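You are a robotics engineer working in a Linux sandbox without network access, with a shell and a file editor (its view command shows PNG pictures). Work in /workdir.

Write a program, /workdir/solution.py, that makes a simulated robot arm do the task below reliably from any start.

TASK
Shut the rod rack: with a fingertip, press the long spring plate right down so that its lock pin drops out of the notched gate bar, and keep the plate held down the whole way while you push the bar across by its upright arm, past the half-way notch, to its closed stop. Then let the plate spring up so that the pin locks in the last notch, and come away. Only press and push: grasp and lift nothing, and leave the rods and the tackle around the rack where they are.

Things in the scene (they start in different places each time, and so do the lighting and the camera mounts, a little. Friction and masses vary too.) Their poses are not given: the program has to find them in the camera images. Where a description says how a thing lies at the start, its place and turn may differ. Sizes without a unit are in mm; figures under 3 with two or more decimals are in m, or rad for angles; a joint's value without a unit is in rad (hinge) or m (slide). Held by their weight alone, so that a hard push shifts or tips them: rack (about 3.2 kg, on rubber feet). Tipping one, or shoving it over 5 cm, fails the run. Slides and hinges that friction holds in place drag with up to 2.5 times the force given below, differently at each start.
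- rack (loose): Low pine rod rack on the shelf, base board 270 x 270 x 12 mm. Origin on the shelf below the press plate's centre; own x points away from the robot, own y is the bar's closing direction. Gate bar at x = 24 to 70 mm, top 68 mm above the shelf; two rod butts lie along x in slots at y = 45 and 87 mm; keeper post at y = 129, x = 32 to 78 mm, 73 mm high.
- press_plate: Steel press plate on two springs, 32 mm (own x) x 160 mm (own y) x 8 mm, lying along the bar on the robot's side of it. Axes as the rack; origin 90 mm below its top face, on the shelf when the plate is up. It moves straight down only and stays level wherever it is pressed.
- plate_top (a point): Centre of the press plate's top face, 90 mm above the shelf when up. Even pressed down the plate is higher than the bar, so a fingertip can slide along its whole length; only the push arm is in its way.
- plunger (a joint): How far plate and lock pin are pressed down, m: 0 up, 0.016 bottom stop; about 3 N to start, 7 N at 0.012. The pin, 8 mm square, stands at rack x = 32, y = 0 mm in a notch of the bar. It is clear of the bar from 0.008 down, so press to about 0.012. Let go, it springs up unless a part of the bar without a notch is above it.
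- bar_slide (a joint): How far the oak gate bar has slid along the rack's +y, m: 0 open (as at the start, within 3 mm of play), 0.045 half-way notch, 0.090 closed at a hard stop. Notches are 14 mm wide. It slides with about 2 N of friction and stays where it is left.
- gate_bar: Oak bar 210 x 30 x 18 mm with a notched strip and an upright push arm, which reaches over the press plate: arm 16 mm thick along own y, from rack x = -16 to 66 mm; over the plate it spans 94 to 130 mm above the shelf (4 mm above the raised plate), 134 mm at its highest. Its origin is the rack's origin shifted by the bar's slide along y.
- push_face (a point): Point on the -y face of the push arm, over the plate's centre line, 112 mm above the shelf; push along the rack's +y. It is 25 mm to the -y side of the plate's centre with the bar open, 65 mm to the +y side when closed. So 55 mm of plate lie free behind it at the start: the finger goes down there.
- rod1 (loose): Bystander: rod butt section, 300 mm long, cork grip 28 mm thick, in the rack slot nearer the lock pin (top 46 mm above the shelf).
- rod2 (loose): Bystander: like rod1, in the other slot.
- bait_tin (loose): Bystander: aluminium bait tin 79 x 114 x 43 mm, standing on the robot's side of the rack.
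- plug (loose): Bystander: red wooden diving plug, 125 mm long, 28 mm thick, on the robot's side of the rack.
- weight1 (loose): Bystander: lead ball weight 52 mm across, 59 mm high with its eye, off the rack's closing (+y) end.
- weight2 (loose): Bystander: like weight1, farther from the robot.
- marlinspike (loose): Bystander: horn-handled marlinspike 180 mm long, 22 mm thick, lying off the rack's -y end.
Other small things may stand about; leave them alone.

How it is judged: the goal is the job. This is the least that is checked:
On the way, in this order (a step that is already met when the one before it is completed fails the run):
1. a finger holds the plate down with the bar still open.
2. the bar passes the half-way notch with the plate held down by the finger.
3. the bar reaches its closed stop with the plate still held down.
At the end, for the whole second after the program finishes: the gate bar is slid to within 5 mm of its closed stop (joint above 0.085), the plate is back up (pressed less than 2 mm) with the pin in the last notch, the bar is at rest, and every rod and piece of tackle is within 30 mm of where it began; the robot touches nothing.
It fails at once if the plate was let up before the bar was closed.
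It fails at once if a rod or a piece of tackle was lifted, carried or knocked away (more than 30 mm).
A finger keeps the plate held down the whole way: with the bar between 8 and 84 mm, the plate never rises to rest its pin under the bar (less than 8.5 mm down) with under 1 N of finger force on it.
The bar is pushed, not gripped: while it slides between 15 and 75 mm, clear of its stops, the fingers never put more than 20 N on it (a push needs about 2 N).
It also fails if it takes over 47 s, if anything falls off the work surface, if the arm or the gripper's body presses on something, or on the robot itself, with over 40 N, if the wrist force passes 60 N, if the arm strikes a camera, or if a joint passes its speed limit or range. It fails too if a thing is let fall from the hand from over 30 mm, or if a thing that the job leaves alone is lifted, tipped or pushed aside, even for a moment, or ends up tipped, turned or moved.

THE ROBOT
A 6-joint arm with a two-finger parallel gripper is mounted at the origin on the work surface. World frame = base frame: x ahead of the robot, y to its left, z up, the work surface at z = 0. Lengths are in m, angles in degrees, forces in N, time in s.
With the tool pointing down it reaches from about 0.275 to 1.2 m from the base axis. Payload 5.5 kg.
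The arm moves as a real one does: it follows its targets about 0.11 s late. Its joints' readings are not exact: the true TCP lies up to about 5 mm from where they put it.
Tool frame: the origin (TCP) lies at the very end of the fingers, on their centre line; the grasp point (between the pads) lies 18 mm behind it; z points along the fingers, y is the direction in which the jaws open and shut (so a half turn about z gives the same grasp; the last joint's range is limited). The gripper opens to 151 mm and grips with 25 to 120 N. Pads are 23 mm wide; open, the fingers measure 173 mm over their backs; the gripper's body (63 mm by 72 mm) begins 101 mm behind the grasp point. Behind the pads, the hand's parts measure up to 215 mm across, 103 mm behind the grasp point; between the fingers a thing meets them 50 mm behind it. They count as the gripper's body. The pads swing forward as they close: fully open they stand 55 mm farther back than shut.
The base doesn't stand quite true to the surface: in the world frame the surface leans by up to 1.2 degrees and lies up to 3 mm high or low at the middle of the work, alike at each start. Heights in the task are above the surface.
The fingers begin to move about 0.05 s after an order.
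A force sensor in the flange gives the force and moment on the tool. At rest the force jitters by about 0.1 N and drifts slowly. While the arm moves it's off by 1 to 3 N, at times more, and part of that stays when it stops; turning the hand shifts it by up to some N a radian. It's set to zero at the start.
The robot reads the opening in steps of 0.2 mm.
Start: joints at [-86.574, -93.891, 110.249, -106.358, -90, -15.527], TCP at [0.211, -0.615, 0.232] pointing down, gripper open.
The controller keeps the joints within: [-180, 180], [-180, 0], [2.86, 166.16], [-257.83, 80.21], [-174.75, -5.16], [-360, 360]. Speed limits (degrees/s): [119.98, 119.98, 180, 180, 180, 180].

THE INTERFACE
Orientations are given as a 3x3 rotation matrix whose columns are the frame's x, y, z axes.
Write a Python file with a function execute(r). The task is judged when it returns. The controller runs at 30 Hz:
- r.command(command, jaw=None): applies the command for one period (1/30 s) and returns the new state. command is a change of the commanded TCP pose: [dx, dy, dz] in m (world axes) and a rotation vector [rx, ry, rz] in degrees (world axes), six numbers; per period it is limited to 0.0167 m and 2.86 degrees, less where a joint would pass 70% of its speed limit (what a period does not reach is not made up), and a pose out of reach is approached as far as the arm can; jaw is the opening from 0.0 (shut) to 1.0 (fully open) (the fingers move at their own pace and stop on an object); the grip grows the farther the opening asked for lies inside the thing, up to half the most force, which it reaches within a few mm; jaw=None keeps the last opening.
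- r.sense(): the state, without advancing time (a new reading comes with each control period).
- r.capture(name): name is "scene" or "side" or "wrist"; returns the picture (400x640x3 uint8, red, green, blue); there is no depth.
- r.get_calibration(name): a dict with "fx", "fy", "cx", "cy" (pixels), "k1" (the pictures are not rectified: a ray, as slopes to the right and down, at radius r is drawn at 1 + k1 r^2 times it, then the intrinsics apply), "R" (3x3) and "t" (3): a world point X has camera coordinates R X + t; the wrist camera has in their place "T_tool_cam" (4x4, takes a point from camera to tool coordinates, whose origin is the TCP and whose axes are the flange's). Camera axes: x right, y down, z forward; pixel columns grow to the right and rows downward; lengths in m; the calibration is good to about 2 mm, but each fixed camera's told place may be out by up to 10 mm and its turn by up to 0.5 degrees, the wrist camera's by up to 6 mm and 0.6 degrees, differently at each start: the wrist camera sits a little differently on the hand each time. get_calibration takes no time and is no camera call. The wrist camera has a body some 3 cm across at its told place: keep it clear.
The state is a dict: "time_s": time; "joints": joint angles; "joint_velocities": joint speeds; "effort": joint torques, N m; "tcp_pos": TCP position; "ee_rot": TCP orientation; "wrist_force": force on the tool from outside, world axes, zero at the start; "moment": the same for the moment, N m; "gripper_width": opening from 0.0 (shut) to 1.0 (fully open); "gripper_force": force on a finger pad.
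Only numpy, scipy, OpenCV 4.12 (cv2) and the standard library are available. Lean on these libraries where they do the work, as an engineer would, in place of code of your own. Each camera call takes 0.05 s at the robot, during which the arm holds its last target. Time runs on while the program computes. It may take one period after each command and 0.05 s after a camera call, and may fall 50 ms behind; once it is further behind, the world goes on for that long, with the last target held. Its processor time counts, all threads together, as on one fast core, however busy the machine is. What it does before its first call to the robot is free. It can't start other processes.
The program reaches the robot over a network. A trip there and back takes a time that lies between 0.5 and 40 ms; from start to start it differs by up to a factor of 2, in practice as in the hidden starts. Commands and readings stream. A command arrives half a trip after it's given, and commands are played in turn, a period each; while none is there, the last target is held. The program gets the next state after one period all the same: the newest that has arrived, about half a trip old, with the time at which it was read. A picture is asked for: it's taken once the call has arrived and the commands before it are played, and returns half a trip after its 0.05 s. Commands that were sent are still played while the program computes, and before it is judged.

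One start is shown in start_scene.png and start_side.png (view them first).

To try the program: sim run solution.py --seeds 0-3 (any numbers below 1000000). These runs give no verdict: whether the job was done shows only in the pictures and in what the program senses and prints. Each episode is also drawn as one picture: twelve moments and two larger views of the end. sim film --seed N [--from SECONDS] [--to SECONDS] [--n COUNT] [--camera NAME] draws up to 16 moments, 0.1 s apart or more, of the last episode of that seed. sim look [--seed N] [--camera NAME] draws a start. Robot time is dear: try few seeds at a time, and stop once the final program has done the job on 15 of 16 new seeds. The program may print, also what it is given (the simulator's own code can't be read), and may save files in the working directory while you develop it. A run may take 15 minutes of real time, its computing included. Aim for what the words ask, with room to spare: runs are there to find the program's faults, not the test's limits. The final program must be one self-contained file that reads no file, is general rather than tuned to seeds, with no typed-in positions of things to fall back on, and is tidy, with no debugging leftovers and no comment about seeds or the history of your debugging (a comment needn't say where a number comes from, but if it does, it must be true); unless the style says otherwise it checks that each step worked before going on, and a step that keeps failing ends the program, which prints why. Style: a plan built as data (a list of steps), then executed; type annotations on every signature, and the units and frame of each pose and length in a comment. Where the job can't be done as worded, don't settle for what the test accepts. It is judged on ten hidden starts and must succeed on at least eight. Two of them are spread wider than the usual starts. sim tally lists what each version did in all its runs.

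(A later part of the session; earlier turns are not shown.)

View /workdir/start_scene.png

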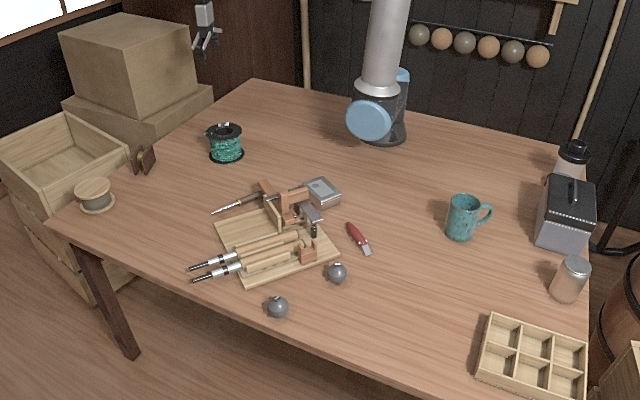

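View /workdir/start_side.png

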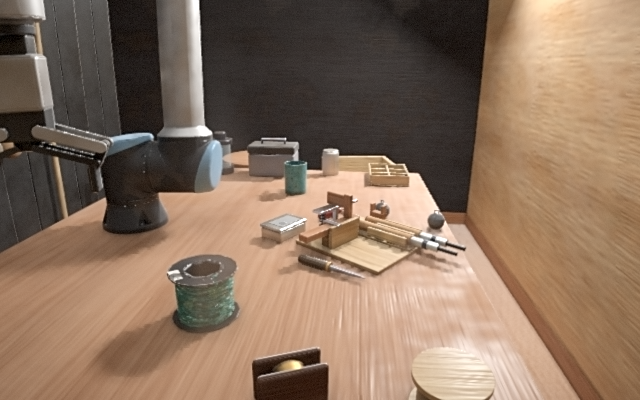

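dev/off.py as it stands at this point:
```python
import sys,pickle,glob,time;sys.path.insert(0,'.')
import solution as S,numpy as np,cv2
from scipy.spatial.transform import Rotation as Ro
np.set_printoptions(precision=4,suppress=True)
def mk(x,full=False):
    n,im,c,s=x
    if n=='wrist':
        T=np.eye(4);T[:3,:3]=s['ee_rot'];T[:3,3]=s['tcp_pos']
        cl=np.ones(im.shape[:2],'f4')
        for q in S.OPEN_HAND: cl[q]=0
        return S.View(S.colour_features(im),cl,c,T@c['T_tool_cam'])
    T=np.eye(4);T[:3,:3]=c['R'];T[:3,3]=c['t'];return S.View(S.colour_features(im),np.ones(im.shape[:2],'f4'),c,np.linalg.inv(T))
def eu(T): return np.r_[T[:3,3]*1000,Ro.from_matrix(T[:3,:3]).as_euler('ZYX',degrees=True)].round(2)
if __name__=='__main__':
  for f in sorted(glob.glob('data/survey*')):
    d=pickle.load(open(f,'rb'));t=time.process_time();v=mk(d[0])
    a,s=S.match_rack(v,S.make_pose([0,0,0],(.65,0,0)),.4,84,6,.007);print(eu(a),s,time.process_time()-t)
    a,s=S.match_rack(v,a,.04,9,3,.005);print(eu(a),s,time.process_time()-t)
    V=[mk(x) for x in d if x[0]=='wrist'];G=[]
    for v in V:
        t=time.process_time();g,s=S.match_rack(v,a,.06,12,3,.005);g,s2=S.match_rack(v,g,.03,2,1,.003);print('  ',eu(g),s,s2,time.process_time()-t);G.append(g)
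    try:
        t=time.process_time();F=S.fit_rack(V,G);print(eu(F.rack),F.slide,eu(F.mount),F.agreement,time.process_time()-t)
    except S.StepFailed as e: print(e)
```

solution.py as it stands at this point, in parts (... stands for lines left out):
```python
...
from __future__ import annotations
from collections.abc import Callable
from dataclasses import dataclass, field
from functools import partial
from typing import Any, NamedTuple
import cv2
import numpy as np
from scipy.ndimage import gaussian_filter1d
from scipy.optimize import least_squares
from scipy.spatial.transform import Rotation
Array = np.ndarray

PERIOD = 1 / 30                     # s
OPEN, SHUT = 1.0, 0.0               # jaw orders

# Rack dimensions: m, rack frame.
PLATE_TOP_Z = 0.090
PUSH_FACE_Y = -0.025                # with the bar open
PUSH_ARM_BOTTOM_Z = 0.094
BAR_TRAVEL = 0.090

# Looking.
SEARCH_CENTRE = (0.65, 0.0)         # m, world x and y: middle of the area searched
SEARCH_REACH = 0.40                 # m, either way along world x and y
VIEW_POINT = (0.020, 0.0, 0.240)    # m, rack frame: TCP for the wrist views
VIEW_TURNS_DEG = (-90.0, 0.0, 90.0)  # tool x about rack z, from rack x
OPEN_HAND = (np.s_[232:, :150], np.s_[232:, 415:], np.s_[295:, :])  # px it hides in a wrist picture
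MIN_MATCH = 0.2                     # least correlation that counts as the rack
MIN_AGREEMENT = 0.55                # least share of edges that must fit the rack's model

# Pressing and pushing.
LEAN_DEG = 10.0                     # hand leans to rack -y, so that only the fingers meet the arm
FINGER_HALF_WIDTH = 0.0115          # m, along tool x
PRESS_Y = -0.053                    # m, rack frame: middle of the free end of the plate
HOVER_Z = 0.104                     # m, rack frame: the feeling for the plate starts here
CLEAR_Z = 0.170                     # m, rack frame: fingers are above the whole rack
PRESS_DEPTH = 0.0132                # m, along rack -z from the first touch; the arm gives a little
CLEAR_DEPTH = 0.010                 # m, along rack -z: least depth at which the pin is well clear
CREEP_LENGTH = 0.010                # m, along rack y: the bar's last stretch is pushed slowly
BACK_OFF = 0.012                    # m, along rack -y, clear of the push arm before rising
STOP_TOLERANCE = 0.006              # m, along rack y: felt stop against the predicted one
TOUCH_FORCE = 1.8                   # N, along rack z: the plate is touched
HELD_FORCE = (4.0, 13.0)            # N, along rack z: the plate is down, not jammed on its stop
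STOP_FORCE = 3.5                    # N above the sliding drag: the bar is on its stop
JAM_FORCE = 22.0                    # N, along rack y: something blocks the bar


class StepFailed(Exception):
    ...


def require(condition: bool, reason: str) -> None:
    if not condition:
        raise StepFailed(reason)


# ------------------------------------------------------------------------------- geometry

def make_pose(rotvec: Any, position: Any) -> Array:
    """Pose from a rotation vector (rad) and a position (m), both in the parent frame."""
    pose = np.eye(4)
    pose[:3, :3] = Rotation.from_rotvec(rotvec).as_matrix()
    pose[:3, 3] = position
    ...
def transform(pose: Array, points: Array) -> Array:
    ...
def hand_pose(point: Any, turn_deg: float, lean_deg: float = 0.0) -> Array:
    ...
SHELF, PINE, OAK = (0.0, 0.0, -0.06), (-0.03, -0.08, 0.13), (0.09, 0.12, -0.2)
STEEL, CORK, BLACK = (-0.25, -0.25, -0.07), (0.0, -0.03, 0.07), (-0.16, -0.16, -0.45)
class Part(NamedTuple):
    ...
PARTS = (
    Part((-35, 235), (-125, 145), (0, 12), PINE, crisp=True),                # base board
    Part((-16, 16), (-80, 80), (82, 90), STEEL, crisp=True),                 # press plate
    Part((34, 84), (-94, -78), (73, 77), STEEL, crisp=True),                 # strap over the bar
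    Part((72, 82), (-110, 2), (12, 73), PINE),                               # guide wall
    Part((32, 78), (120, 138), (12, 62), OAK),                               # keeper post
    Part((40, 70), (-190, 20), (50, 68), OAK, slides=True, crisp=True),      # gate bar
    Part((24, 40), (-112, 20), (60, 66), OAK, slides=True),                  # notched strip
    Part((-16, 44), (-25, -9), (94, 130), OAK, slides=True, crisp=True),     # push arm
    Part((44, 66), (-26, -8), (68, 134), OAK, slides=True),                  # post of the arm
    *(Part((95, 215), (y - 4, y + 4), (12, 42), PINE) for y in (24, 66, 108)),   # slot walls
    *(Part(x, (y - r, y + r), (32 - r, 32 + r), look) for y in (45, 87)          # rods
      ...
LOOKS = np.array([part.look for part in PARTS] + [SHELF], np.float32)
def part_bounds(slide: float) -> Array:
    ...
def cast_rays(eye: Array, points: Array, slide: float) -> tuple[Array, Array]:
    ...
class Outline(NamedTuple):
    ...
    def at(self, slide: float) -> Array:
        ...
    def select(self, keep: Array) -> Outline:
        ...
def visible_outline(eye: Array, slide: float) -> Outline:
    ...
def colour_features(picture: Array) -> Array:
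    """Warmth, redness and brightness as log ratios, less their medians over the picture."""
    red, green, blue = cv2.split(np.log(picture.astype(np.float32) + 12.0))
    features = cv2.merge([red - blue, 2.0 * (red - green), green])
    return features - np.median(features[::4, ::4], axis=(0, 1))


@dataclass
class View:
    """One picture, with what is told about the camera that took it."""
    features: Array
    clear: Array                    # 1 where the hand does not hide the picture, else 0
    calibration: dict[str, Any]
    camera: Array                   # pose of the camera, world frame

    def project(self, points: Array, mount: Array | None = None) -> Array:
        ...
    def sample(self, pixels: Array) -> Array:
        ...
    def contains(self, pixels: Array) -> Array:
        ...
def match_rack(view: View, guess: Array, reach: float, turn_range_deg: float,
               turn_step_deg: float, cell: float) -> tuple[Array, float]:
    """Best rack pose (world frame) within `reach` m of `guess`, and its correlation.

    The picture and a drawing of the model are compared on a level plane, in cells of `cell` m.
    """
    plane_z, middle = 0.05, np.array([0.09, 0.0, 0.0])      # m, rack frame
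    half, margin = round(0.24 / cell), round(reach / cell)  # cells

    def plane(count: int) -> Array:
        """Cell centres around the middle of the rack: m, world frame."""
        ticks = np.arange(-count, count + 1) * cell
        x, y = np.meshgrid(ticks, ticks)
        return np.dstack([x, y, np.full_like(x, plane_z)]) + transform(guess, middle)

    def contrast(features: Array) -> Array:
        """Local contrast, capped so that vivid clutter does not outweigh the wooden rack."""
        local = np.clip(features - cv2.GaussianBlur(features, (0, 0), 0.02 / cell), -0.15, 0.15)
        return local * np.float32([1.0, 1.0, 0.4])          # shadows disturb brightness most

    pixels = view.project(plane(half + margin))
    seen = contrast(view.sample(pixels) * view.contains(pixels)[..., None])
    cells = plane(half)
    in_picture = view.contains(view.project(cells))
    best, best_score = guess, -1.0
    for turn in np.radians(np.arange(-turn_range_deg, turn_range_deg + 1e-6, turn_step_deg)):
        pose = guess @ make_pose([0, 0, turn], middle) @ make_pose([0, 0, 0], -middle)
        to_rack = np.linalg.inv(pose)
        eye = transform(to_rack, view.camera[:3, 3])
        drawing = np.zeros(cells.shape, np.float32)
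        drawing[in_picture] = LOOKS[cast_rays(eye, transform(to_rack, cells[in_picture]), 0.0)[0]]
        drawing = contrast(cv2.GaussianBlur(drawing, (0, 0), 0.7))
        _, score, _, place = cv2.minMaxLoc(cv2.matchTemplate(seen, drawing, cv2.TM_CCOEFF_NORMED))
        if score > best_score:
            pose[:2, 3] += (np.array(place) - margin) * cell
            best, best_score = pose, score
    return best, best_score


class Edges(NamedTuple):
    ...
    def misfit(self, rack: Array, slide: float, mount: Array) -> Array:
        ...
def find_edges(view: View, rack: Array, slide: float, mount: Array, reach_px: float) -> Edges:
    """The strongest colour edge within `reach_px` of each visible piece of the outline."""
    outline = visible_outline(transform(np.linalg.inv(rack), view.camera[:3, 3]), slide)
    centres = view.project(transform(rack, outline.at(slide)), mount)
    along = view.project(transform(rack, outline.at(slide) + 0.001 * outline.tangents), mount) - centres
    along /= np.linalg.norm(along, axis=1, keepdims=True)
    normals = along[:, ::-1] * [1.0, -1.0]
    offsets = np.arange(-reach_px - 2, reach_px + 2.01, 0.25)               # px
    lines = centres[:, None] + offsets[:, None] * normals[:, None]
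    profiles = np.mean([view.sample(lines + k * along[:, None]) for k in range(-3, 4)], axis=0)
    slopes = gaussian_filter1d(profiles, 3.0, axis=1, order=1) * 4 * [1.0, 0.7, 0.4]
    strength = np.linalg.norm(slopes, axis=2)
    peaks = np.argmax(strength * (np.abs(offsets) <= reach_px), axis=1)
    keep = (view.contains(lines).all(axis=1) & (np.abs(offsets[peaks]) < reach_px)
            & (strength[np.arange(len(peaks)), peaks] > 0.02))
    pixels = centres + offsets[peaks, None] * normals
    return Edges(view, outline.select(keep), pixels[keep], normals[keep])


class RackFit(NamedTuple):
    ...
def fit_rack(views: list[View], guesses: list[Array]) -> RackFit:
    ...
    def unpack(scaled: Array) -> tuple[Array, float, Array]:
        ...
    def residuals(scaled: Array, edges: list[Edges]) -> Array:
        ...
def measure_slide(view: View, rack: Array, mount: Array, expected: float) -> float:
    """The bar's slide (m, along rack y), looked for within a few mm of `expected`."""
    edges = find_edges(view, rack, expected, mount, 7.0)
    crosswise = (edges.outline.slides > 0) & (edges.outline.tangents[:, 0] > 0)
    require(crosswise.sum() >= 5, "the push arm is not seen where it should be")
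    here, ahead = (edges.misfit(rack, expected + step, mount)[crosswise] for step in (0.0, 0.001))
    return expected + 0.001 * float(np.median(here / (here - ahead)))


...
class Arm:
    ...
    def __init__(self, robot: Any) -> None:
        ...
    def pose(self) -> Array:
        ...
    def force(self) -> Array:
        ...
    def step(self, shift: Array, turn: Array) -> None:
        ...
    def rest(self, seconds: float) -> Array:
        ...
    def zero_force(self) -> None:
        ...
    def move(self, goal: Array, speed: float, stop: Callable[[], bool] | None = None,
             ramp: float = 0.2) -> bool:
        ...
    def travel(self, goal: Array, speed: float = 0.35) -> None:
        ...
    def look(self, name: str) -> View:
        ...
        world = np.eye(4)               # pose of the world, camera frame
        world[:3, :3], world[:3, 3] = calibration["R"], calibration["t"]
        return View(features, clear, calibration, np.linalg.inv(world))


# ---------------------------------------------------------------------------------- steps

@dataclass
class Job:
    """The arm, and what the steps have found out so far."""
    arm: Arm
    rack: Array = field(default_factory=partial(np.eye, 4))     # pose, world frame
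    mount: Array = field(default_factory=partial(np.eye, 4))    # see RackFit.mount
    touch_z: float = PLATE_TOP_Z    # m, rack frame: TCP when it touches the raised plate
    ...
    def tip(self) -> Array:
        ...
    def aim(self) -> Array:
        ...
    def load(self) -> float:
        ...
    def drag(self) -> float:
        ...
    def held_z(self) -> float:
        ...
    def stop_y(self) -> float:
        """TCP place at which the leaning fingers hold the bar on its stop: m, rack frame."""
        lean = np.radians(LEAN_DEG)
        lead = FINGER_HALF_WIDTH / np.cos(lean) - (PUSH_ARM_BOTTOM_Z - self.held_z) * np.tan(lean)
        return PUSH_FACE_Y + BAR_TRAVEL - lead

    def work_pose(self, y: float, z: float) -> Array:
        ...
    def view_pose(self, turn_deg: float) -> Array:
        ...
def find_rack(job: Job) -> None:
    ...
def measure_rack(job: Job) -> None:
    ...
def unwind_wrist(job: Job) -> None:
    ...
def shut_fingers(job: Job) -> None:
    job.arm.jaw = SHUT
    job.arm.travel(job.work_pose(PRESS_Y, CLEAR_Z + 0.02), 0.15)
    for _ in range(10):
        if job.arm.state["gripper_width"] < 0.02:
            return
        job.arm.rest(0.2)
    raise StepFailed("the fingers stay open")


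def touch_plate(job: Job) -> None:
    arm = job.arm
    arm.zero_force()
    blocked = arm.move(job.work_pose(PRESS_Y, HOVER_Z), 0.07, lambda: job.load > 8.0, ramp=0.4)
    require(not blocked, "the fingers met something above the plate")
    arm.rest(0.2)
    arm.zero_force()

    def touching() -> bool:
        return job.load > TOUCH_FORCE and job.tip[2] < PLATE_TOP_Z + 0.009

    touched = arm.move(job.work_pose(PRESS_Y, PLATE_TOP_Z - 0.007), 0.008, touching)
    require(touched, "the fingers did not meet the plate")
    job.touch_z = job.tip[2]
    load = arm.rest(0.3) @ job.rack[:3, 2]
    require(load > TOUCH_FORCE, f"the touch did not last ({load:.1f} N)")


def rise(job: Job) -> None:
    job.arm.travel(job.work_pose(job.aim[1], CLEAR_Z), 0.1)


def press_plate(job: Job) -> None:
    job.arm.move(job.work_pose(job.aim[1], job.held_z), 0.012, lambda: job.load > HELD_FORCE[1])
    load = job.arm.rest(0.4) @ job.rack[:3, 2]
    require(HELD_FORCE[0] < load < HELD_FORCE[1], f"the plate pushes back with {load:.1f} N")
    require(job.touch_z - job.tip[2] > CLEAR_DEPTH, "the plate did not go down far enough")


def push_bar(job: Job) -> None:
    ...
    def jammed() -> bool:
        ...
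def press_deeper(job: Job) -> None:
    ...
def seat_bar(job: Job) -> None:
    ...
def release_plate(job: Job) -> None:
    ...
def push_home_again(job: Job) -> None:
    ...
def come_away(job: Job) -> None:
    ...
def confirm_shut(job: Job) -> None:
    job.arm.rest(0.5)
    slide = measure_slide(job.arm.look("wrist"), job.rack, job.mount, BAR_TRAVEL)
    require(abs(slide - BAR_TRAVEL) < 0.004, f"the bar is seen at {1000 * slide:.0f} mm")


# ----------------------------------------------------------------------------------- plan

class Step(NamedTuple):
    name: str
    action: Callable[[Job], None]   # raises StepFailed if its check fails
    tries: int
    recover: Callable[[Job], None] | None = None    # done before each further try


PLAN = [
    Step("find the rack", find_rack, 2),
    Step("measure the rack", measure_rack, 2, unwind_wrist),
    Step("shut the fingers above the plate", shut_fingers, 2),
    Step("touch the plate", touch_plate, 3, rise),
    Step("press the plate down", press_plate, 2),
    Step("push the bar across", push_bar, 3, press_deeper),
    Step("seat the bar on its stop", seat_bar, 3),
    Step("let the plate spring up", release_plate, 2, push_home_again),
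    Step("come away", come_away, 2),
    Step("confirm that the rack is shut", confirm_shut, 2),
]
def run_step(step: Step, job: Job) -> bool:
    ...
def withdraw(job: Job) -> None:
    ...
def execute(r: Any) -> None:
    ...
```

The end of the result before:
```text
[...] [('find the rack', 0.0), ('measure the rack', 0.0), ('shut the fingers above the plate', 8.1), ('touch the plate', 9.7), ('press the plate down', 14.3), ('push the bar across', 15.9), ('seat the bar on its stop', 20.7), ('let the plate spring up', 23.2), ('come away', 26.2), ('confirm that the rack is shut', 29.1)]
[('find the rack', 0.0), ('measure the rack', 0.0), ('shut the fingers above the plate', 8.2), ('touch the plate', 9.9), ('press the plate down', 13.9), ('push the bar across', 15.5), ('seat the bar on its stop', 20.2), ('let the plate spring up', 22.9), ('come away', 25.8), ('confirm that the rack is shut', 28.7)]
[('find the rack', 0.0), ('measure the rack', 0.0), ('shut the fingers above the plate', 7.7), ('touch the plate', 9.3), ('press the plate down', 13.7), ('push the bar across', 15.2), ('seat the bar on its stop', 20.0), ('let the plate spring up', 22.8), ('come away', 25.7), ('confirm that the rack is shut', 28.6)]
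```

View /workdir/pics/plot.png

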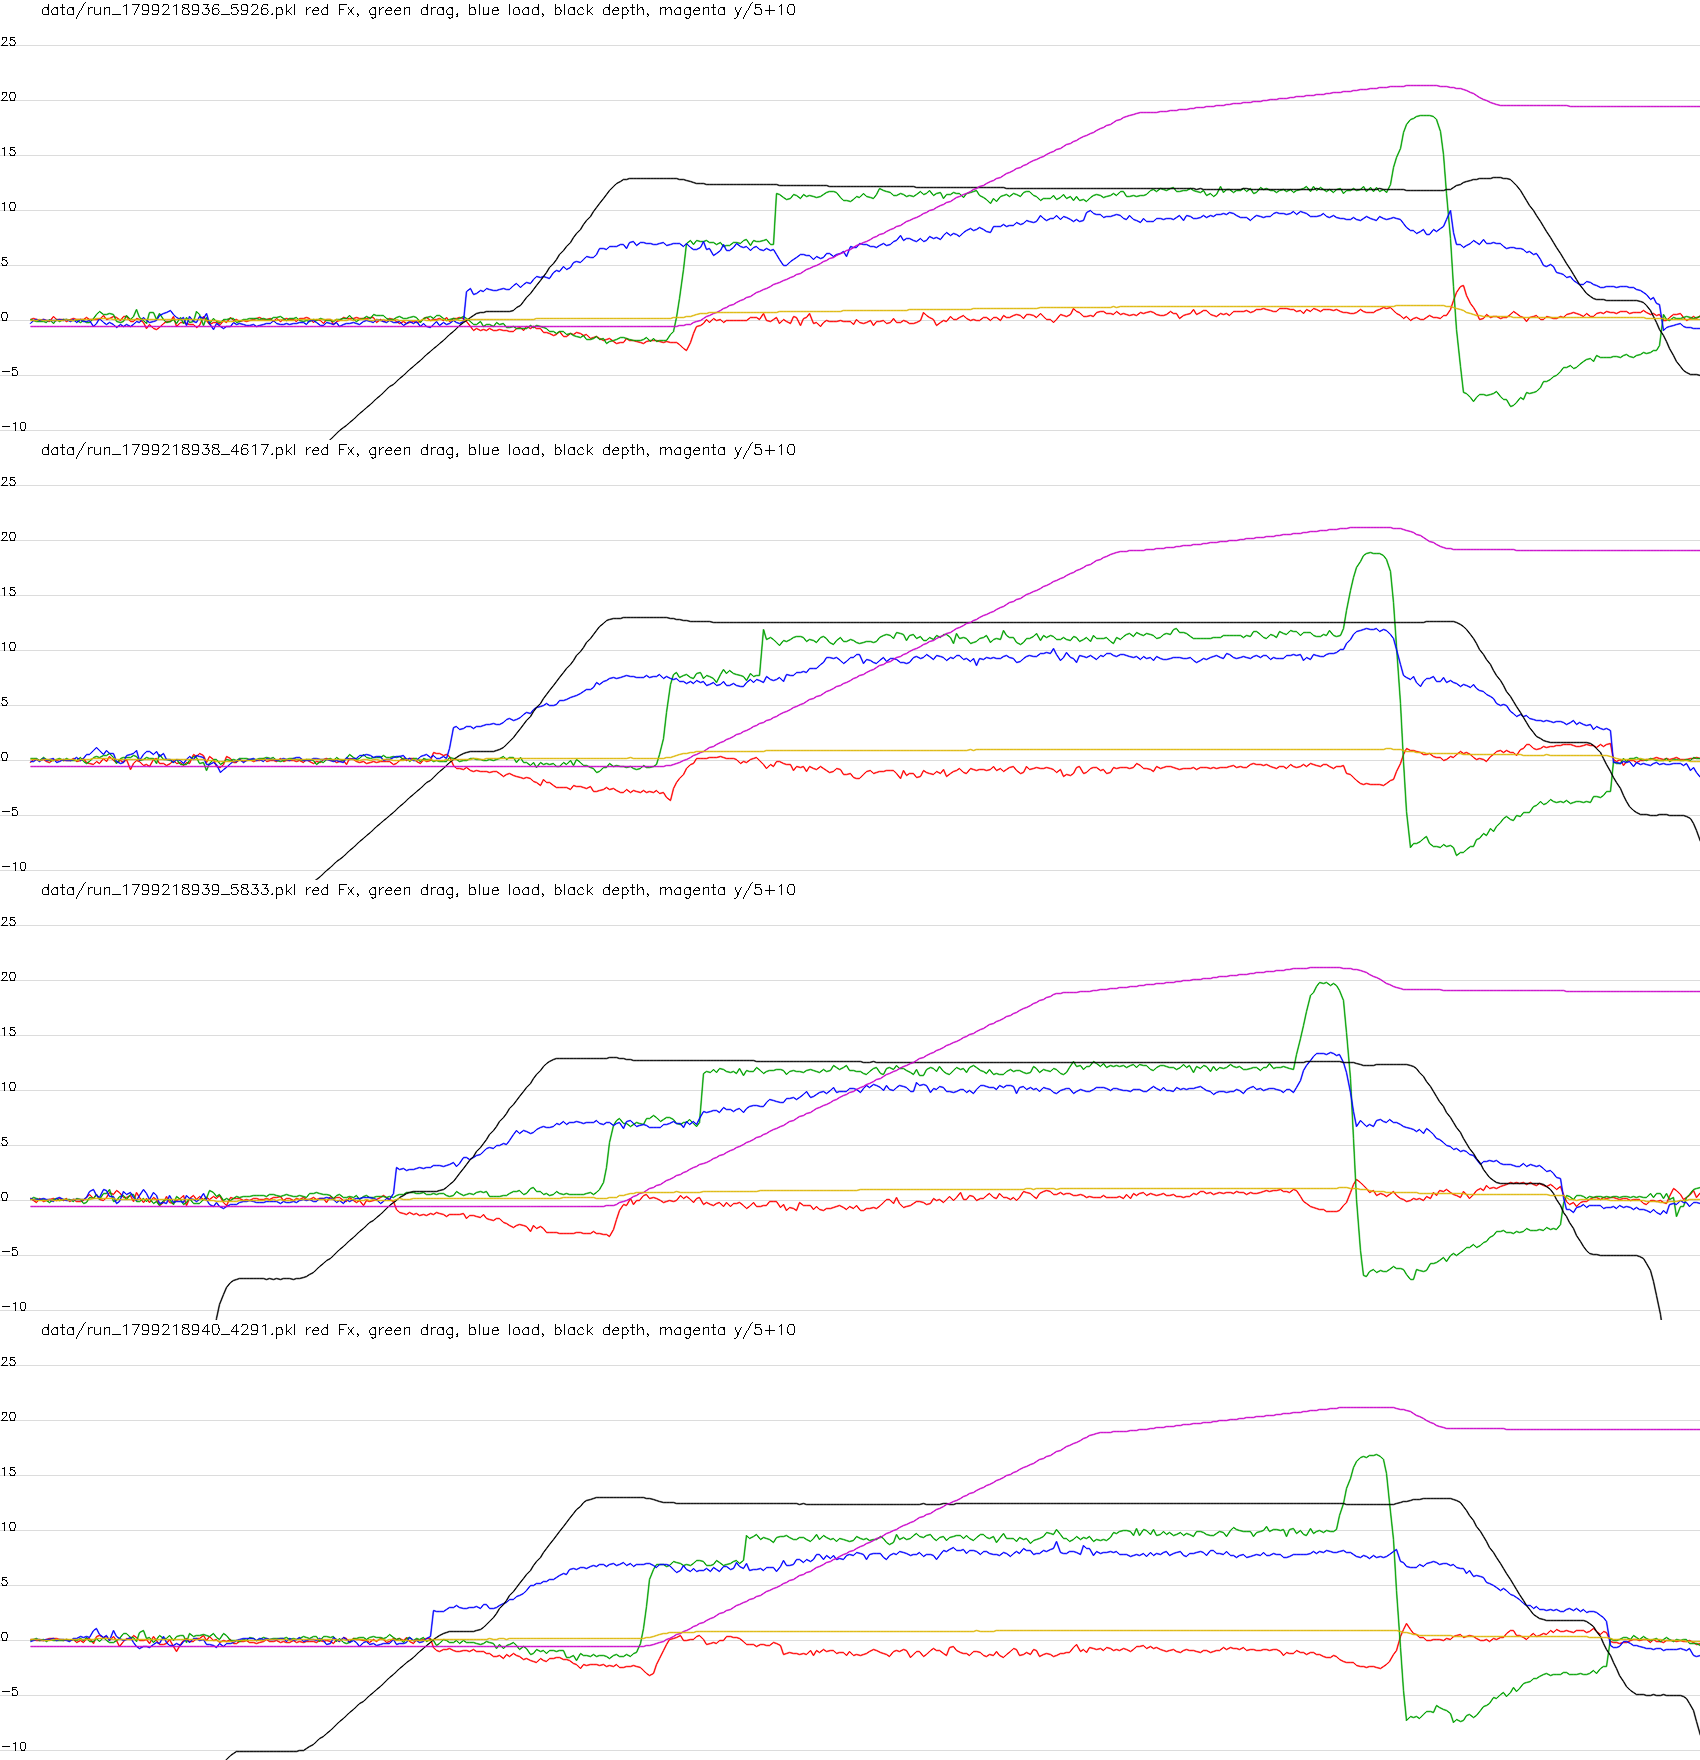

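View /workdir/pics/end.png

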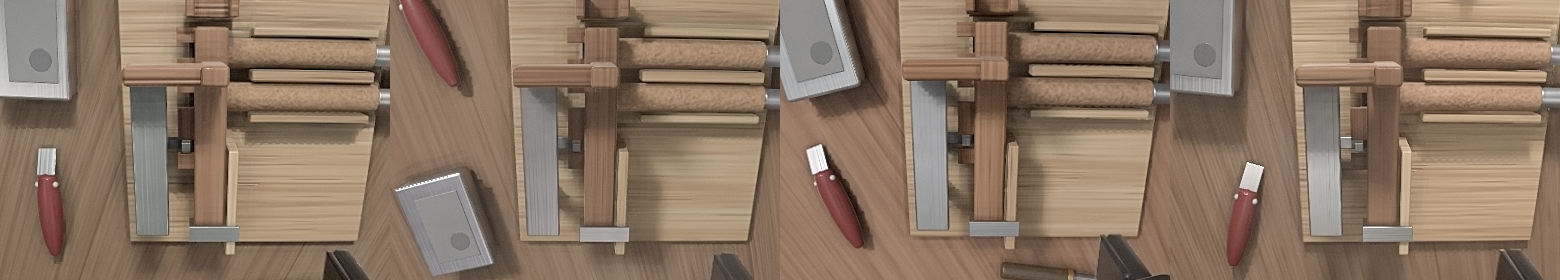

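```bash
cd /workdir; cat > dev/mom.py <<'E'
from off import *
for f in sys.argv[1:]:
    d=pickle.load(open(f,'rb'));L=d['log'];m={x[0].split()[0]:x[1] for x in d['marks']}
    Rt=L[m['push']][1]['ee_rot'];F=np.array([s['wrist_force'] for c,s in L])@Rt;M=np.array([s['moment'] for c,s in L])@Rt
    def lever(a,b,x):
        dF=F[b].mean(0)-F[a].mean(0);dM=M[b].mean(0)-M[a].mean(0);return round((dM[1]+x*dF[2])/dF[0]*1e3,1)
    p,l=m['push'],m['let']
    print('tool z of contact, mm: tip on plate',lever(np.s_[p-4:p],np.s_[p+12:p+22],-.0115),' on push arm',lever(np.s_[l-30:l-18],np.s_[l-4:l],.0115))
E
python3 dev/mom.py data/run_*
cat > dev/edit3.py <<'E'
s=open('solution.py').read()
def rep(a,b):
    global s
    assert s.count(a)==1,a
    s=s.replace(a,b)
rep("PUSH_ARM_BOTTOM_Z = 0.094\n","PUSH_ARM_GAP = 0.004                # above the raised plate\n")
rep("HOVER_Z = 0.104                     # m, rack frame: the feeling for the plate starts here\n",
"HOVER_Z = 0.106                     # m, rack frame: the feeling for the plate starts here\nLOWEST_TOUCH_Z = 0.079              # m, rack frame: and ends here\n")
rep("TOUCH_FORCE = 1.8 ","TOUCH_FORCE = 1.5 ")
rep('''        lead = FINGER_HALF_WIDTH / np.cos(lean) - (PUSH_ARM_BOTTOM_Z - self.held_z) * np.tan(lean)
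''','''        rise_to_arm = PUSH_ARM_GAP + self.depth - FINGER_HALF_WIDTH * np.sin(lean)
        lead = FINGER_HALF_WIDTH / np.cos(lean) - rise_to_arm * np.tan(lean)
''')
a=s.index("def touch_plate");b=s.index("def press_plate")
s=s[:a]+'''def hover(job: Job) -> None:
    arm = job.arm
    arm.zero_force()
    blocked = arm.move(job.work_pose(PRESS_Y, HOVER_Z), 0.07, lambda: job.load > 8.0, ramp=0.4)
    require(not blocked, "the fingers met something above the plate")
    arm.rest(0.2)


def rise(job: Job) -> None:
    job.arm.travel(job.work_pose(job.aim[1], CLEAR_Z), 0.1)


def touch_plate(job: Job) -> None:
    arm = job.arm
    arm.zero_force()
    touched = arm.move(job.work_pose(PRESS_Y, LOWEST_TOUCH_Z), 0.008, lambda: job.load > TOUCH_FORCE)
    require(touched, "the fingers did not meet the plate")
    job.touch_z = job.tip[2]
    load = arm.rest(0.3) @ job.rack[:3, 2]
    require(load > TOUCH_FORCE, f"the touch did not last ({load:.1f} N)")


'''+s[b:]
rep('''    Step("touch the plate", touch_plate, 3, rise),''','''    Step("go down to the plate", hover, 2, rise),
    Step("touch the plate", touch_plate, 3, hover),''')
rep("job.work_pose(PRESS_Y, CLEAR_Z + 0.02)","job.work_pose(PRESS_Y, CLEAR_Z)")
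rep("CLEAR_Z = 0.170 ","CLEAR_Z = 0.180 ")
rep('''# ------------------------------------------------------------------------------- geometry''','''# ------------------------------------------------------------------------------- geometry''')
rep('''    """Best rack pose (world frame) within `reach` m of `guess`, and its correlation.''','''    """Best rack pose within `reach` m of `guess` (both world frame), and its correlation.''')
rep('''    """The strongest colour edge within `reach_px` of each visible piece of the outline."""''','''    """The strongest colour edge within `reach_px` of each visible piece of the outline.

    `rack` (world frame), `slide` (m) and `mount` (told camera frame) are as in RackFit.
    """''')
rep('''    """The bar's slide (m, along rack y), looked for within a few mm of `expected`."""''','''    """The bar's slide (m, along rack y), looked for near `expected`; poses are as in RackFit."""''')
rep('''@dataclass
class Job:''','''# Below, every y and z is in m, rack frame, speeds are in m/s, and load and drag are in N.

@dataclass
class Job:''')
open('solution.py','w').write(s)
E
python3 dev/edit3.py; mv data/run_* data/old; sed -n '/- steps/,$p' solution.py
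```

```text
tool z of contact, mm: tip on plate 400.7  on push arm 381.6
tool z of contact, mm: tip on plate 403.4  on push arm 403.4
tool z of contact, mm: tip on plate 377.2  on push arm 396.9
tool z of contact, mm: tip on plate 393.0  on push arm 389.9
# ---------------------------------------------------------------------------------- steps

# Below, every y and z is in m, rack frame, speeds are in m/s, and load and drag are in N.

@dataclass
class Job:
    """The arm, and what the steps have found out so far."""
    arm: Arm
    rack: Array = field(default_factory=partial(np.eye, 4))     # pose, world frame
    mount: Array = field(default_factory=partial(np.eye, 4))    # see RackFit.mount
    touch_z: float = PLATE_TOP_Z    # m, rack frame: TCP when it touches the raised plate
    depth: float = PRESS_DEPTH      # m, along rack -z: how far the plate is to be pressed
    sliding_drag: float = 0.0       # N, along rack -y: drag while the bar slides freely

    @property
    def tip(self) -> Array:
        """Measured TCP: m, rack frame."""
        return transform(np.linalg.inv(self.rack), self.arm.pose[:3, 3])

    @property
    def aim(self) -> Array:
        """Commanded TCP: m, rack frame."""
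        return transform(np.linalg.inv(self.rack), self.arm.target[:3, 3])

    @property
    def load(self) -> float:
        """Force that holds the fingers up: N, along rack z."""
        return float(self.arm.force @ self.rack[:3, 2])

    @property
    def drag(self) -> float:
        """Force that holds the fingers back: N, along rack -y."""
        return float(-self.arm.force @ self.rack[:3, 1])

    @property
    def held_z(self) -> float:
        """TCP height that holds the plate down: m, rack frame."""
        return self.touch_z - self.depth

    @property
    def stop_y(self) -> float:
        """TCP place at which the leaning fingers hold the bar on its stop: m, rack frame."""
        lean = np.radians(LEAN_DEG)
        rise_to_arm = PUSH_ARM_GAP + self.depth - FINGER_HALF_WIDTH * np.sin(lean)
        lead = FINGER_HALF_WIDTH / np.cos(lean) - rise_to_arm * np.tan(lean)
        return PUSH_FACE_Y + BAR_TRAVEL - lead

    def work_pose(self, y: float, z: float) -> Array:
        """Tool pose (world frame) over the plate's centre line, at `y` and `z` (m, rack frame)."""
        return self.rack @ hand_pose((0.0, y, z), VIEW_TURNS_DEG[-1], LEAN_DEG)

    def view_pose(self, turn_deg: float) -> Array:
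        """Tool pose (world frame) for a wrist view."""
        return self.rack @ hand_pose(VIEW_POINT, turn_deg)


def find_rack(job: Job) -> None:
    view = job.arm.look("scene")
    area = make_pose([0, 0, 0], (*SEARCH_CENTRE, 0.0))      # world frame
    rough, _ = match_rack(view, area, SEARCH_REACH, 84.0, 6.0, 0.007)
    job.rack, score = match_rack(view, rough, 0.04, 9.0, 3.0, 0.005)
    require(score > MIN_MATCH, f"nothing in the scene picture looks like the rack (match {score:.2f})")


def measure_rack(job: Job) -> None:
    views, guesses = [], []
    for turn_deg in VIEW_TURNS_DEG:
        job.arm.travel(job.view_pose(turn_deg))
        view = job.arm.look("wrist")
        rough = job.rack if guesses else match_rack(view, job.rack, 0.06, 12.0, 3.0, 0.005)[0]
        guess, score = match_rack(view, rough, 0.03, 2.0, 1.0, 0.003)
        require(score > MIN_MATCH, f"the wrist camera does not see the rack (match {score:.2f})")
        job.rack = guess
        views.append(view)
        guesses.append(guess)
    fit = fit_rack(views, guesses)
    require(fit.agreement > MIN_AGREEMENT, f"only {fit.agreement:.0%} of the edges fit the rack's model")
    job.rack, job.mount = fit.rack, fit.mount


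def unwind_wrist(job: Job) -> None:
    """Go back by way of the middle view, so that the last joint turns the way it came."""
    job.arm.move(job.view_pose(VIEW_TURNS_DEG[1]), 0.35, ramp=0.5)


def shut_fingers(job: Job) -> None:
    job.arm.jaw = SHUT
    job.arm.travel(job.work_pose(PRESS_Y, CLEAR_Z), 0.15)
    for _ in range(10):
        if job.arm.state["gripper_width"] < 0.02:
            return
        job.arm.rest(0.2)
    raise StepFailed("the fingers stay open")


def hover(job: Job) -> None:
    arm = job.arm
    arm.zero_force()
    blocked = arm.move(job.work_pose(PRESS_Y, HOVER_Z), 0.07, lambda: job.load > 8.0, ramp=0.4)
    require(not blocked, "the fingers met something above the plate")
    arm.rest(0.2)


def rise(job: Job) -> None:
    job.arm.travel(job.work_pose(job.aim[1], CLEAR_Z), 0.1)


def touch_plate(job: Job) -> None:
    arm = job.arm
    arm.zero_force()
    touched = arm.move(job.work_pose(PRESS_Y, LOWEST_TOUCH_Z), 0.008, lambda: job.load > TOUCH_FORCE)
    require(touched, "the fingers did not meet the plate")
    job.touch_z = job.tip[2]
    load = arm.rest(0.3) @ job.rack[:3, 2]
    require(load > TOUCH_FORCE, f"the touch did not last ({load:.1f} N)")


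def press_plate(job: Job) -> None:
    job.arm.move(job.work_pose(job.aim[1], job.held_z), 0.012, lambda: job.load > HELD_FORCE[1])
    load = job.arm.rest(0.4) @ job.rack[:3, 2]
    require(HELD_FORCE[0] < load < HELD_FORCE[1], f"the plate pushes back with {load:.1f} N")
    require(job.touch_z - job.tip[2] > CLEAR_DEPTH, "the plate did not go down far enough")


def push_bar(job: Job) -> None:
    drags = []

    def jammed() -> bool:
        drags.append(job.drag)
        return job.drag > JAM_FORCE

    blocked = job.arm.move(job.work_pose(job.stop_y - CREEP_LENGTH, job.held_z), 0.022, jammed, ramp=0.3)
    require(not blocked, f"the bar is blocked {1000 * (job.stop_y - job.tip[1]):.0f} mm before its stop")
    require(job.touch_z - job.tip[2] > CLEAR_DEPTH, "the fingers have ridden up")
    job.sliding_drag = float(np.median(drags[-20:]))


def press_deeper(job: Job) -> None:
    """Take the push off the bar, in case it binds on the pin, and lower the pin further."""
    job.arm.move(job.work_pose(job.aim[1] - 0.006, job.held_z), 0.022)
    job.depth += 0.001
    job.arm.move(job.work_pose(job.aim[1], job.held_z), 0.012)
    job.arm.rest(0.2)


def seat_bar(job: Job) -> None:
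    limit = job.sliding_drag + STOP_FORCE
    goal = job.work_pose(job.stop_y + STOP_TOLERANCE, job.held_z)
    require(job.arm.move(goal, 0.005, lambda: job.drag > limit), "no stop was felt")
    drag = -job.arm.rest(0.25) @ job.rack[:3, 1]
    require(drag > job.sliding_drag + STOP_FORCE / 2, "the bar gave way again")
    short = job.stop_y - job.tip[1]
    require(short < STOP_TOLERANCE, f"the bar stuck {1000 * short:.0f} mm before its stop")


def release_plate(job: Job) -> None:
    """Let the plate up; it follows the fingers to the top only if the pin is in a notch."""
    arm = job.arm
    y = job.aim[1] - BACK_OFF
    arm.move(job.work_pose(y, job.held_z), 0.025)
    arm.move(job.work_pose(y, job.touch_z - 0.002), 0.015)
    nearly_up = arm.rest(0.4)
    arm.move(job.work_pose(y, job.touch_z + 0.005), 0.02)
    spring = (nearly_up - arm.rest(0.4)) @ job.rack[:3, 2]
    require(spring > TOUCH_FORCE, "the plate did not follow the fingers up")


def push_home_again(job: Job) -> None:
    press_plate(job)
    seat_bar(job)


def come_away(job: Job) -> None:
    rise(job)
    job.arm.jaw = OPEN
    job.arm.travel(job.view_pose(VIEW_TURNS_DEG[-1]), 0.15)


def confirm_shut(job: Job) -> None:
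    job.arm.rest(0.5)
    slide = measure_slide(job.arm.look("wrist"), job.rack, job.mount, BAR_TRAVEL)
    require(abs(slide - BAR_TRAVEL) < 0.004, f"the bar is seen at {1000 * slide:.0f} mm")


# ----------------------------------------------------------------------------------- plan

class Step(NamedTuple):
    name: str
    action: Callable[[Job], None]   # raises StepFailed if its check fails
    tries: int
    recover: Callable[[Job], None] | None = None    # done before each further try


PLAN = [
    Step("find the rack", find_rack, 2),
    Step("measure the rack", measure_rack, 2, unwind_wrist),
    Step("shut the fingers above the plate", shut_fingers, 2),
    Step("go down to the plate", hover, 2, rise),
    Step("touch the plate", touch_plate, 3, hover),
    Step("press the plate down", press_plate, 2),
    Step("push the bar across", push_bar, 3, press_deeper),
    Step("seat the bar on its stop", seat_bar, 3),
    Step("let the plate spring up", release_plate, 2, push_home_again),
    Step("come away", come_away, 2),
    Step("confirm that the rack is shut", confirm_shut, 2),
]


def run_step(step: Step, job: Job) -> bool:
    for attempt in range(1, step.tries + 1):
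        try:
            if attempt > 1 and step.recover is not None:
                step.recover(job)
            step.action(job)
            return True
        except StepFailed as reason:
            print(f"Try {attempt} of {step.tries} to {step.name} failed: {reason}.")
    return False


def withdraw(job: Job) -> None:
    """After a failure, take the fingers out of the rack if they are in it."""
    if job.arm.jaw == SHUT:
        y = job.aim[1] - BACK_OFF
        job.arm.move(job.work_pose(y, job.aim[2]), 0.025)
        job.arm.move(job.work_pose(y, CLEAR_Z), 0.06)


def execute(r: Any) -> None:
    job = Job(Arm(r))
    for step in PLAN:
        if not run_step(step, job):
            print(f"Stopped: could not {step.name}.")
            withdraw(job)
            return
    print("The rack is shut and locked.")
```

```bash
cd /workdir; python3 - <<'E'
s=open('solution.py').read()
s=s.replace("""# Below, every y and z is in m, rack frame, speeds are in m/s, and load and drag are in N.

@dataclass""","""@dataclass""").replace("""- steps

""","""- steps
# In the steps, every y and z is in m, rack frame; speeds are in m/s, load and drag in N.

""")
open('solution.py','w').write(s)
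E
sim run solution.py --seeds 2000-2003 && sim run solution.py --seeds 2004-2007
```

```text
seed 2000: ran (31.14 s, 1.17 s of it while the program computed)
  peaks (forces smoothed over 0.04 s; joint_speed as a share of its limit): {'wrist_N': 19.56, 'joint_speed': 0.39}
  printed:
    The rack is shut and locked.
seed 2001: ran (31.65 s, 1.44 s of it while the program computed)
  peaks (forces smoothed over 0.04 s; joint_speed as a share of its limit): {'wrist_N': 20.92, 'joint_speed': 0.39}
  printed:
    The rack is shut and locked.
seed 2002: ran (31.24 s, 1.38 s of it while the program computed)
  peaks (forces smoothed over 0.04 s; joint_speed as a share of its limit): {'wrist_N': 25.42, 'joint_speed': 0.39}
  printed:
    The rack is shut and locked.
seed 2003: ran (31.08 s, 1.41 s of it while the program computed)
  peaks (forces smoothed over 0.04 s; joint_speed as a share of its limit): {'wrist_N': 19.19, 'joint_speed': 0.41}
  printed:
    The rack is shut and locked.
seed 2000 drawn, picture: /workdir/pics/film_37_2000.png
seed 2001 drawn, picture: /workdir/pics/film_37_2001.png
seed 2002 drawn, picture: /workdir/pics/film_37_2002.png
seed 2003 drawn, picture: /workdir/pics/film_37_2003.png
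4 run
seed 2004: ran (30.72 s, 1.16 s of it while the program computed)
  peaks (forces smoothed over 0.04 s; joint_speed as a share of its limit): {'wrist_N': 17.6, 'joint_speed': 0.39}
  printed:
    The rack is shut and locked.
seed 2005: ran (31.25 s, 1.09 s of it while the program computed)
  peaks (forces smoothed over 0.04 s; joint_speed as a share of its limit): {'wrist_N': 21.39, 'joint_speed': 0.39}
  printed:
    The rack is shut and locked.
seed 2006: ran (31.67 s, 1.21 s of it while the program computed)
  peaks (forces smoothed over 0.04 s; joint_speed as a share of its limit): {'wrist_N': 19.74, 'joint_speed': 0.38}
  printed:
    The rack is shut and locked.
seed 2007: ran (31.13 s, 1.19 s of it while the program computed)
  peaks (forces smoothed over 0.04 s; joint_speed as a share of its limit): {'wrist_N': 19.51, 'joint_speed': 0.38}
  printed:
    The rack is shut and locked.
seed 2004 drawn, picture: /workdir/pics/film_41_2004.png
seed 2005 drawn, picture: /workdir/pics/film_41_2005.png
seed 2006 drawn, picture: /workdir/pics/film_41_2006.png
seed 2007 drawn, picture: /workdir/pics/film_41_2007.png
4 run
```

```bash
cd /workdir; sim run solution.py --seeds 2008-2011 | grep -v drawn; sim run solution.py --seeds 2012-2015 | grep -v drawn
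python3 - <<'E'
import cv2,glob,numpy as np
F=sorted(glob.glob('pics/film_*_20??.png'),key=lambda f:f[-8:]);T=[]
for f in F:
    im=cv2.imread(f)[675:1050,60:540].copy();cv2.putText(im,f[-8:-4],(5,365),0,.7,(0,255,255),2);T.append(im)
cv2.imwrite('pics/final.png',np.vstack([np.hstack(T[i:i+4]) for i in range(0,16,4)]))
E
sim tally; awk 'length>110' solution.py; grep -n "print(" solution.py
```

View /workdir/pics/final.png

```text
seed 2008: ran (31.57 s, 1.15 s of it while the program computed)
  peaks (forces smoothed over 0.04 s; joint_speed as a share of its limit): {'wrist_N': 20.52, 'joint_speed': 0.39}
  printed:
    The rack is shut and locked.
seed 2009: ran (31.27 s, 1.3 s of it while the program computed)
  peaks (forces smoothed over 0.04 s; joint_speed as a share of its limit): {'wrist_N': 19.51, 'joint_speed': 0.39}
  printed:
    The rack is shut and locked.
seed 2010: ran (31.22 s, 1.09 s of it while the program computed)
  peaks (forces smoothed over 0.04 s; joint_speed as a share of its limit): {'wrist_N': 25.69, 'joint_speed': 0.39}
  printed:
    The rack is shut and locked.
seed 2011: ran (30.77 s, 1.12 s of it while the program computed)
  peaks (forces smoothed over 0.04 s; joint_speed as a share of its limit): {'wrist_N': 24.89, 'joint_speed': 0.39}
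  printed:
    The rack is shut and locked.
4 run
seed 2012: ran (31.29 s, 1.4 s of it while the program computed)
  peaks (forces smoothed over 0.04 s; joint_speed as a share of its limit): {'wrist_N': 22.44, 'joint_speed': 0.43}
  printed:
    The rack is shut and locked.
seed 2013: ran (31.18 s, 1.12 s of it while the program computed)
  peaks (forces smoothed over 0.04 s; joint_speed as a share of its limit): {'wrist_N': 18.22, 'joint_speed': 0.38}
  printed:
    The rack is shut and locked.
seed 2014: ran (30.77 s, 1.18 s of it while the program computed)
  peaks (forces smoothed over 0.04 s; joint_speed as a share of its limit): {'wrist_N': 21.22, 'joint_speed': 0.38}
  printed:
    The rack is shut and locked.
seed 2015: ran (31.88 s, 1.39 s of it while the program computed)
  peaks (forces smoothed over 0.04 s; joint_speed as a share of its limit): {'wrist_N': 19.01, 'joint_speed': 0.39}
  printed:
    The rack is shut and locked.
4 run
version 1, dev/cal.py: 1 runs, on seeds 0; peak wrist force 0 N, highest fall 0 mm, largest shift of a thing to be left alone 0 mm
version 2, dev/survey.py: 2 runs, on seeds 0-1; peak wrist force 2 N, highest fall 0 mm, largest shift of a thing to be left alone 0 mm
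version 3, dev/rec.py: 2 runs, on seeds 0-1; peak wrist force 21 N, highest fall 0 mm, largest shift of a thing to be left alone 0 mm
version 4, dev/cap.py: 24 runs, on seeds 100-123; peak wrist force 0 N, highest fall 0 mm, largest shift of a thing to be left alone 0 mm
version 5, dev/rec.py: 4 runs, on seeds 100-103; peak wrist force 24 N, highest fall 0 mm, largest shift of a thing to be left alone 0 mm
version 6, solution.py as it stands: 16 runs, on seeds 2000-2015; peak wrist force 26 N, highest fall 0 mm, largest shift of a thing to be left alone 0 mm
626:            print(f"Try {attempt} of {step.tries} to {step.name} failed: {reason}.")
642:            print(f"Stopped: could not {step.name}.")
645:    print("The rack is shut and locked.")
```

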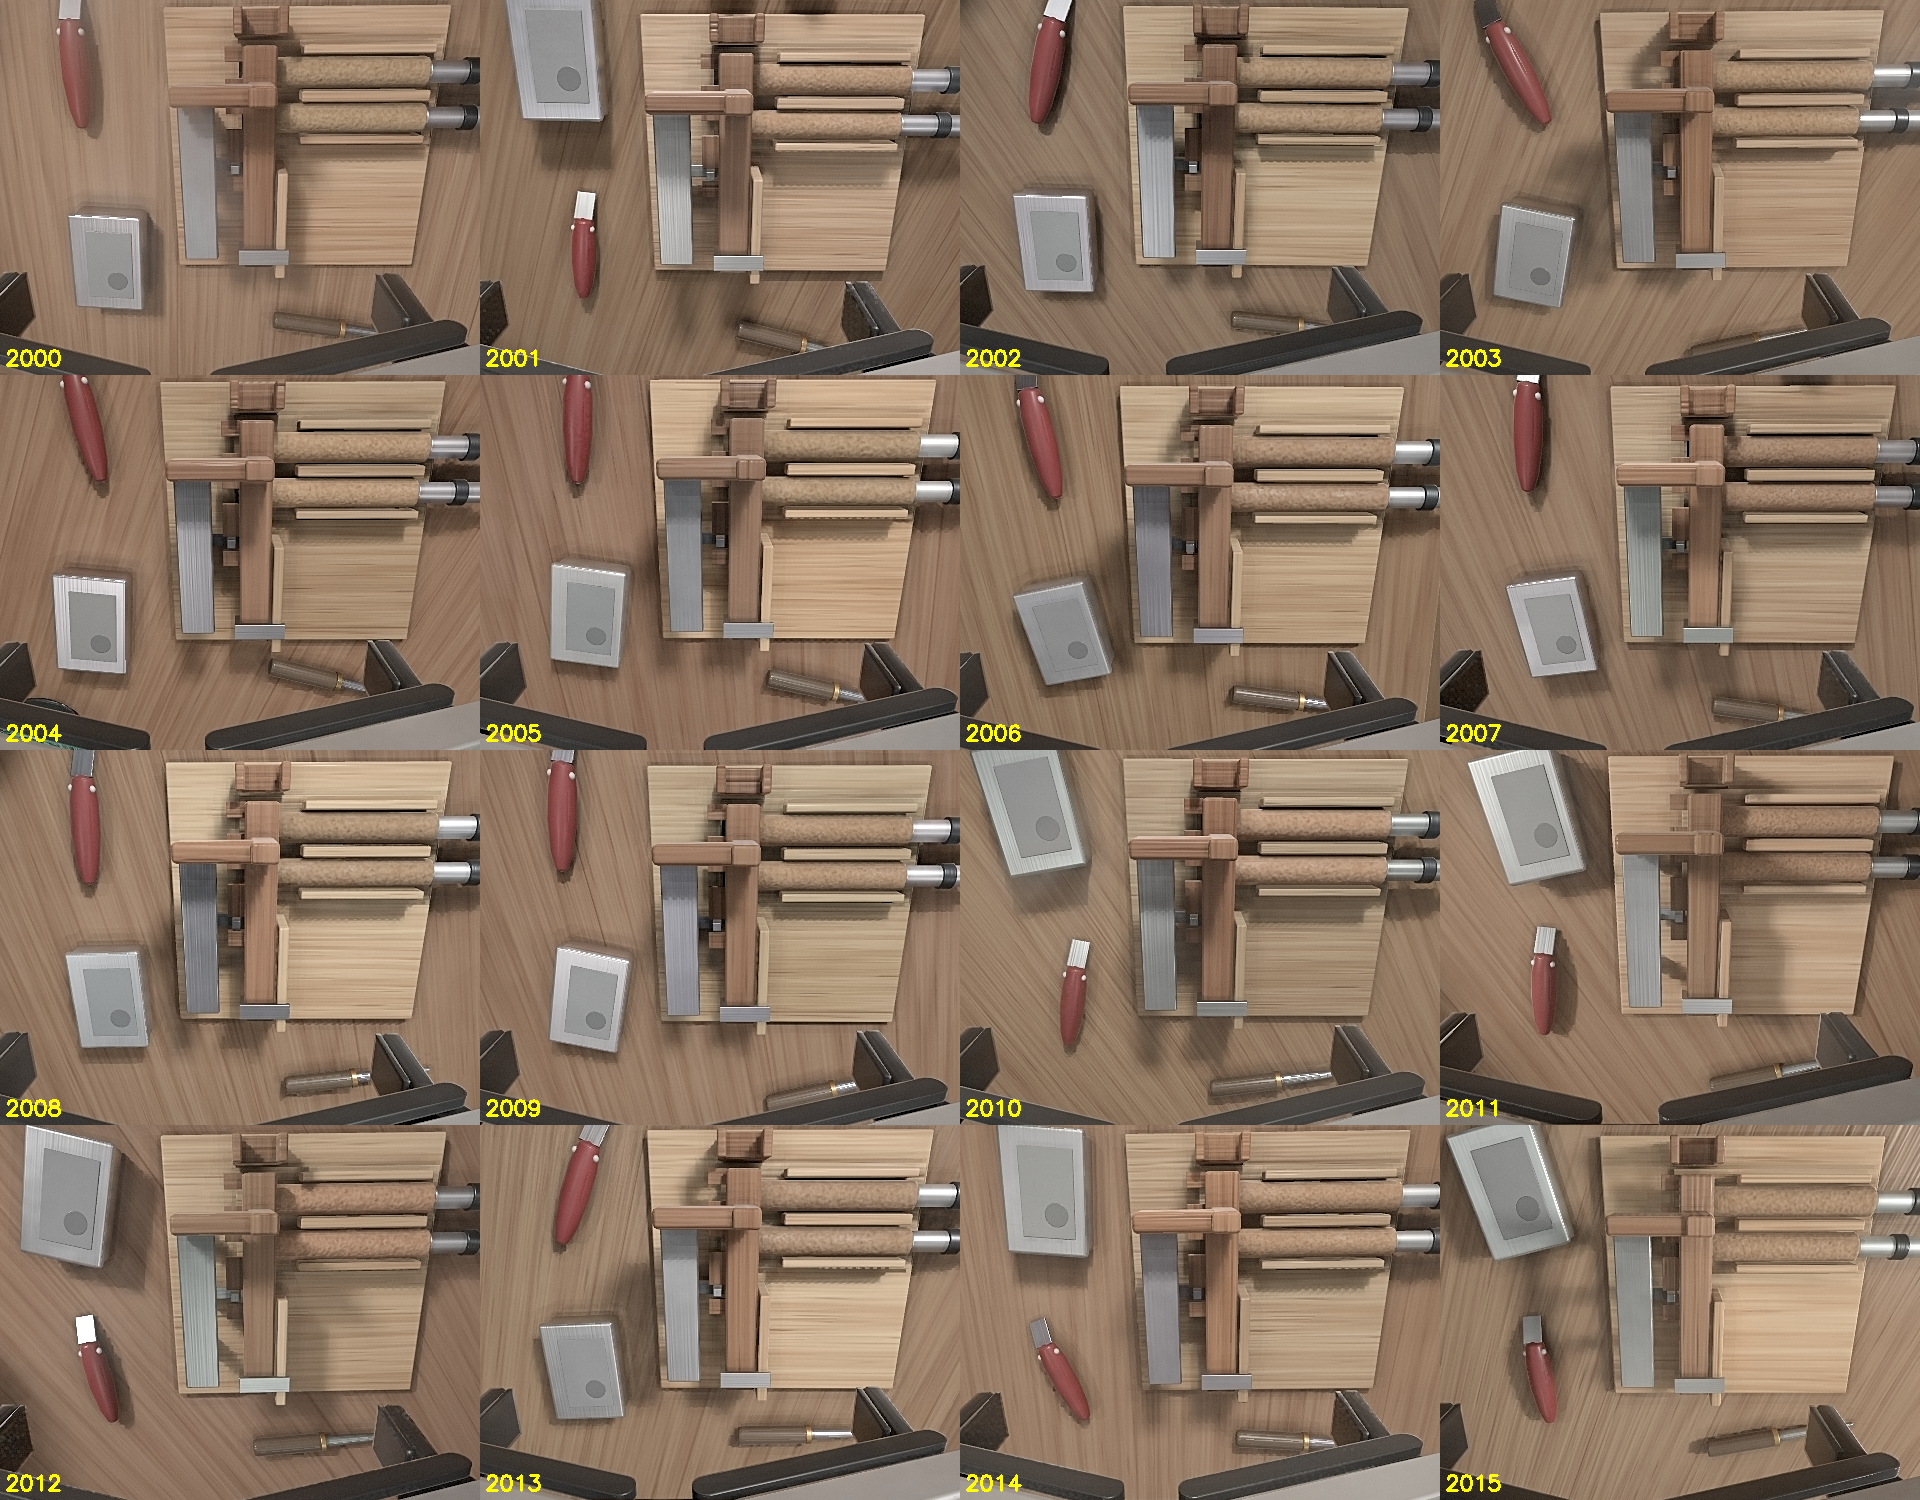

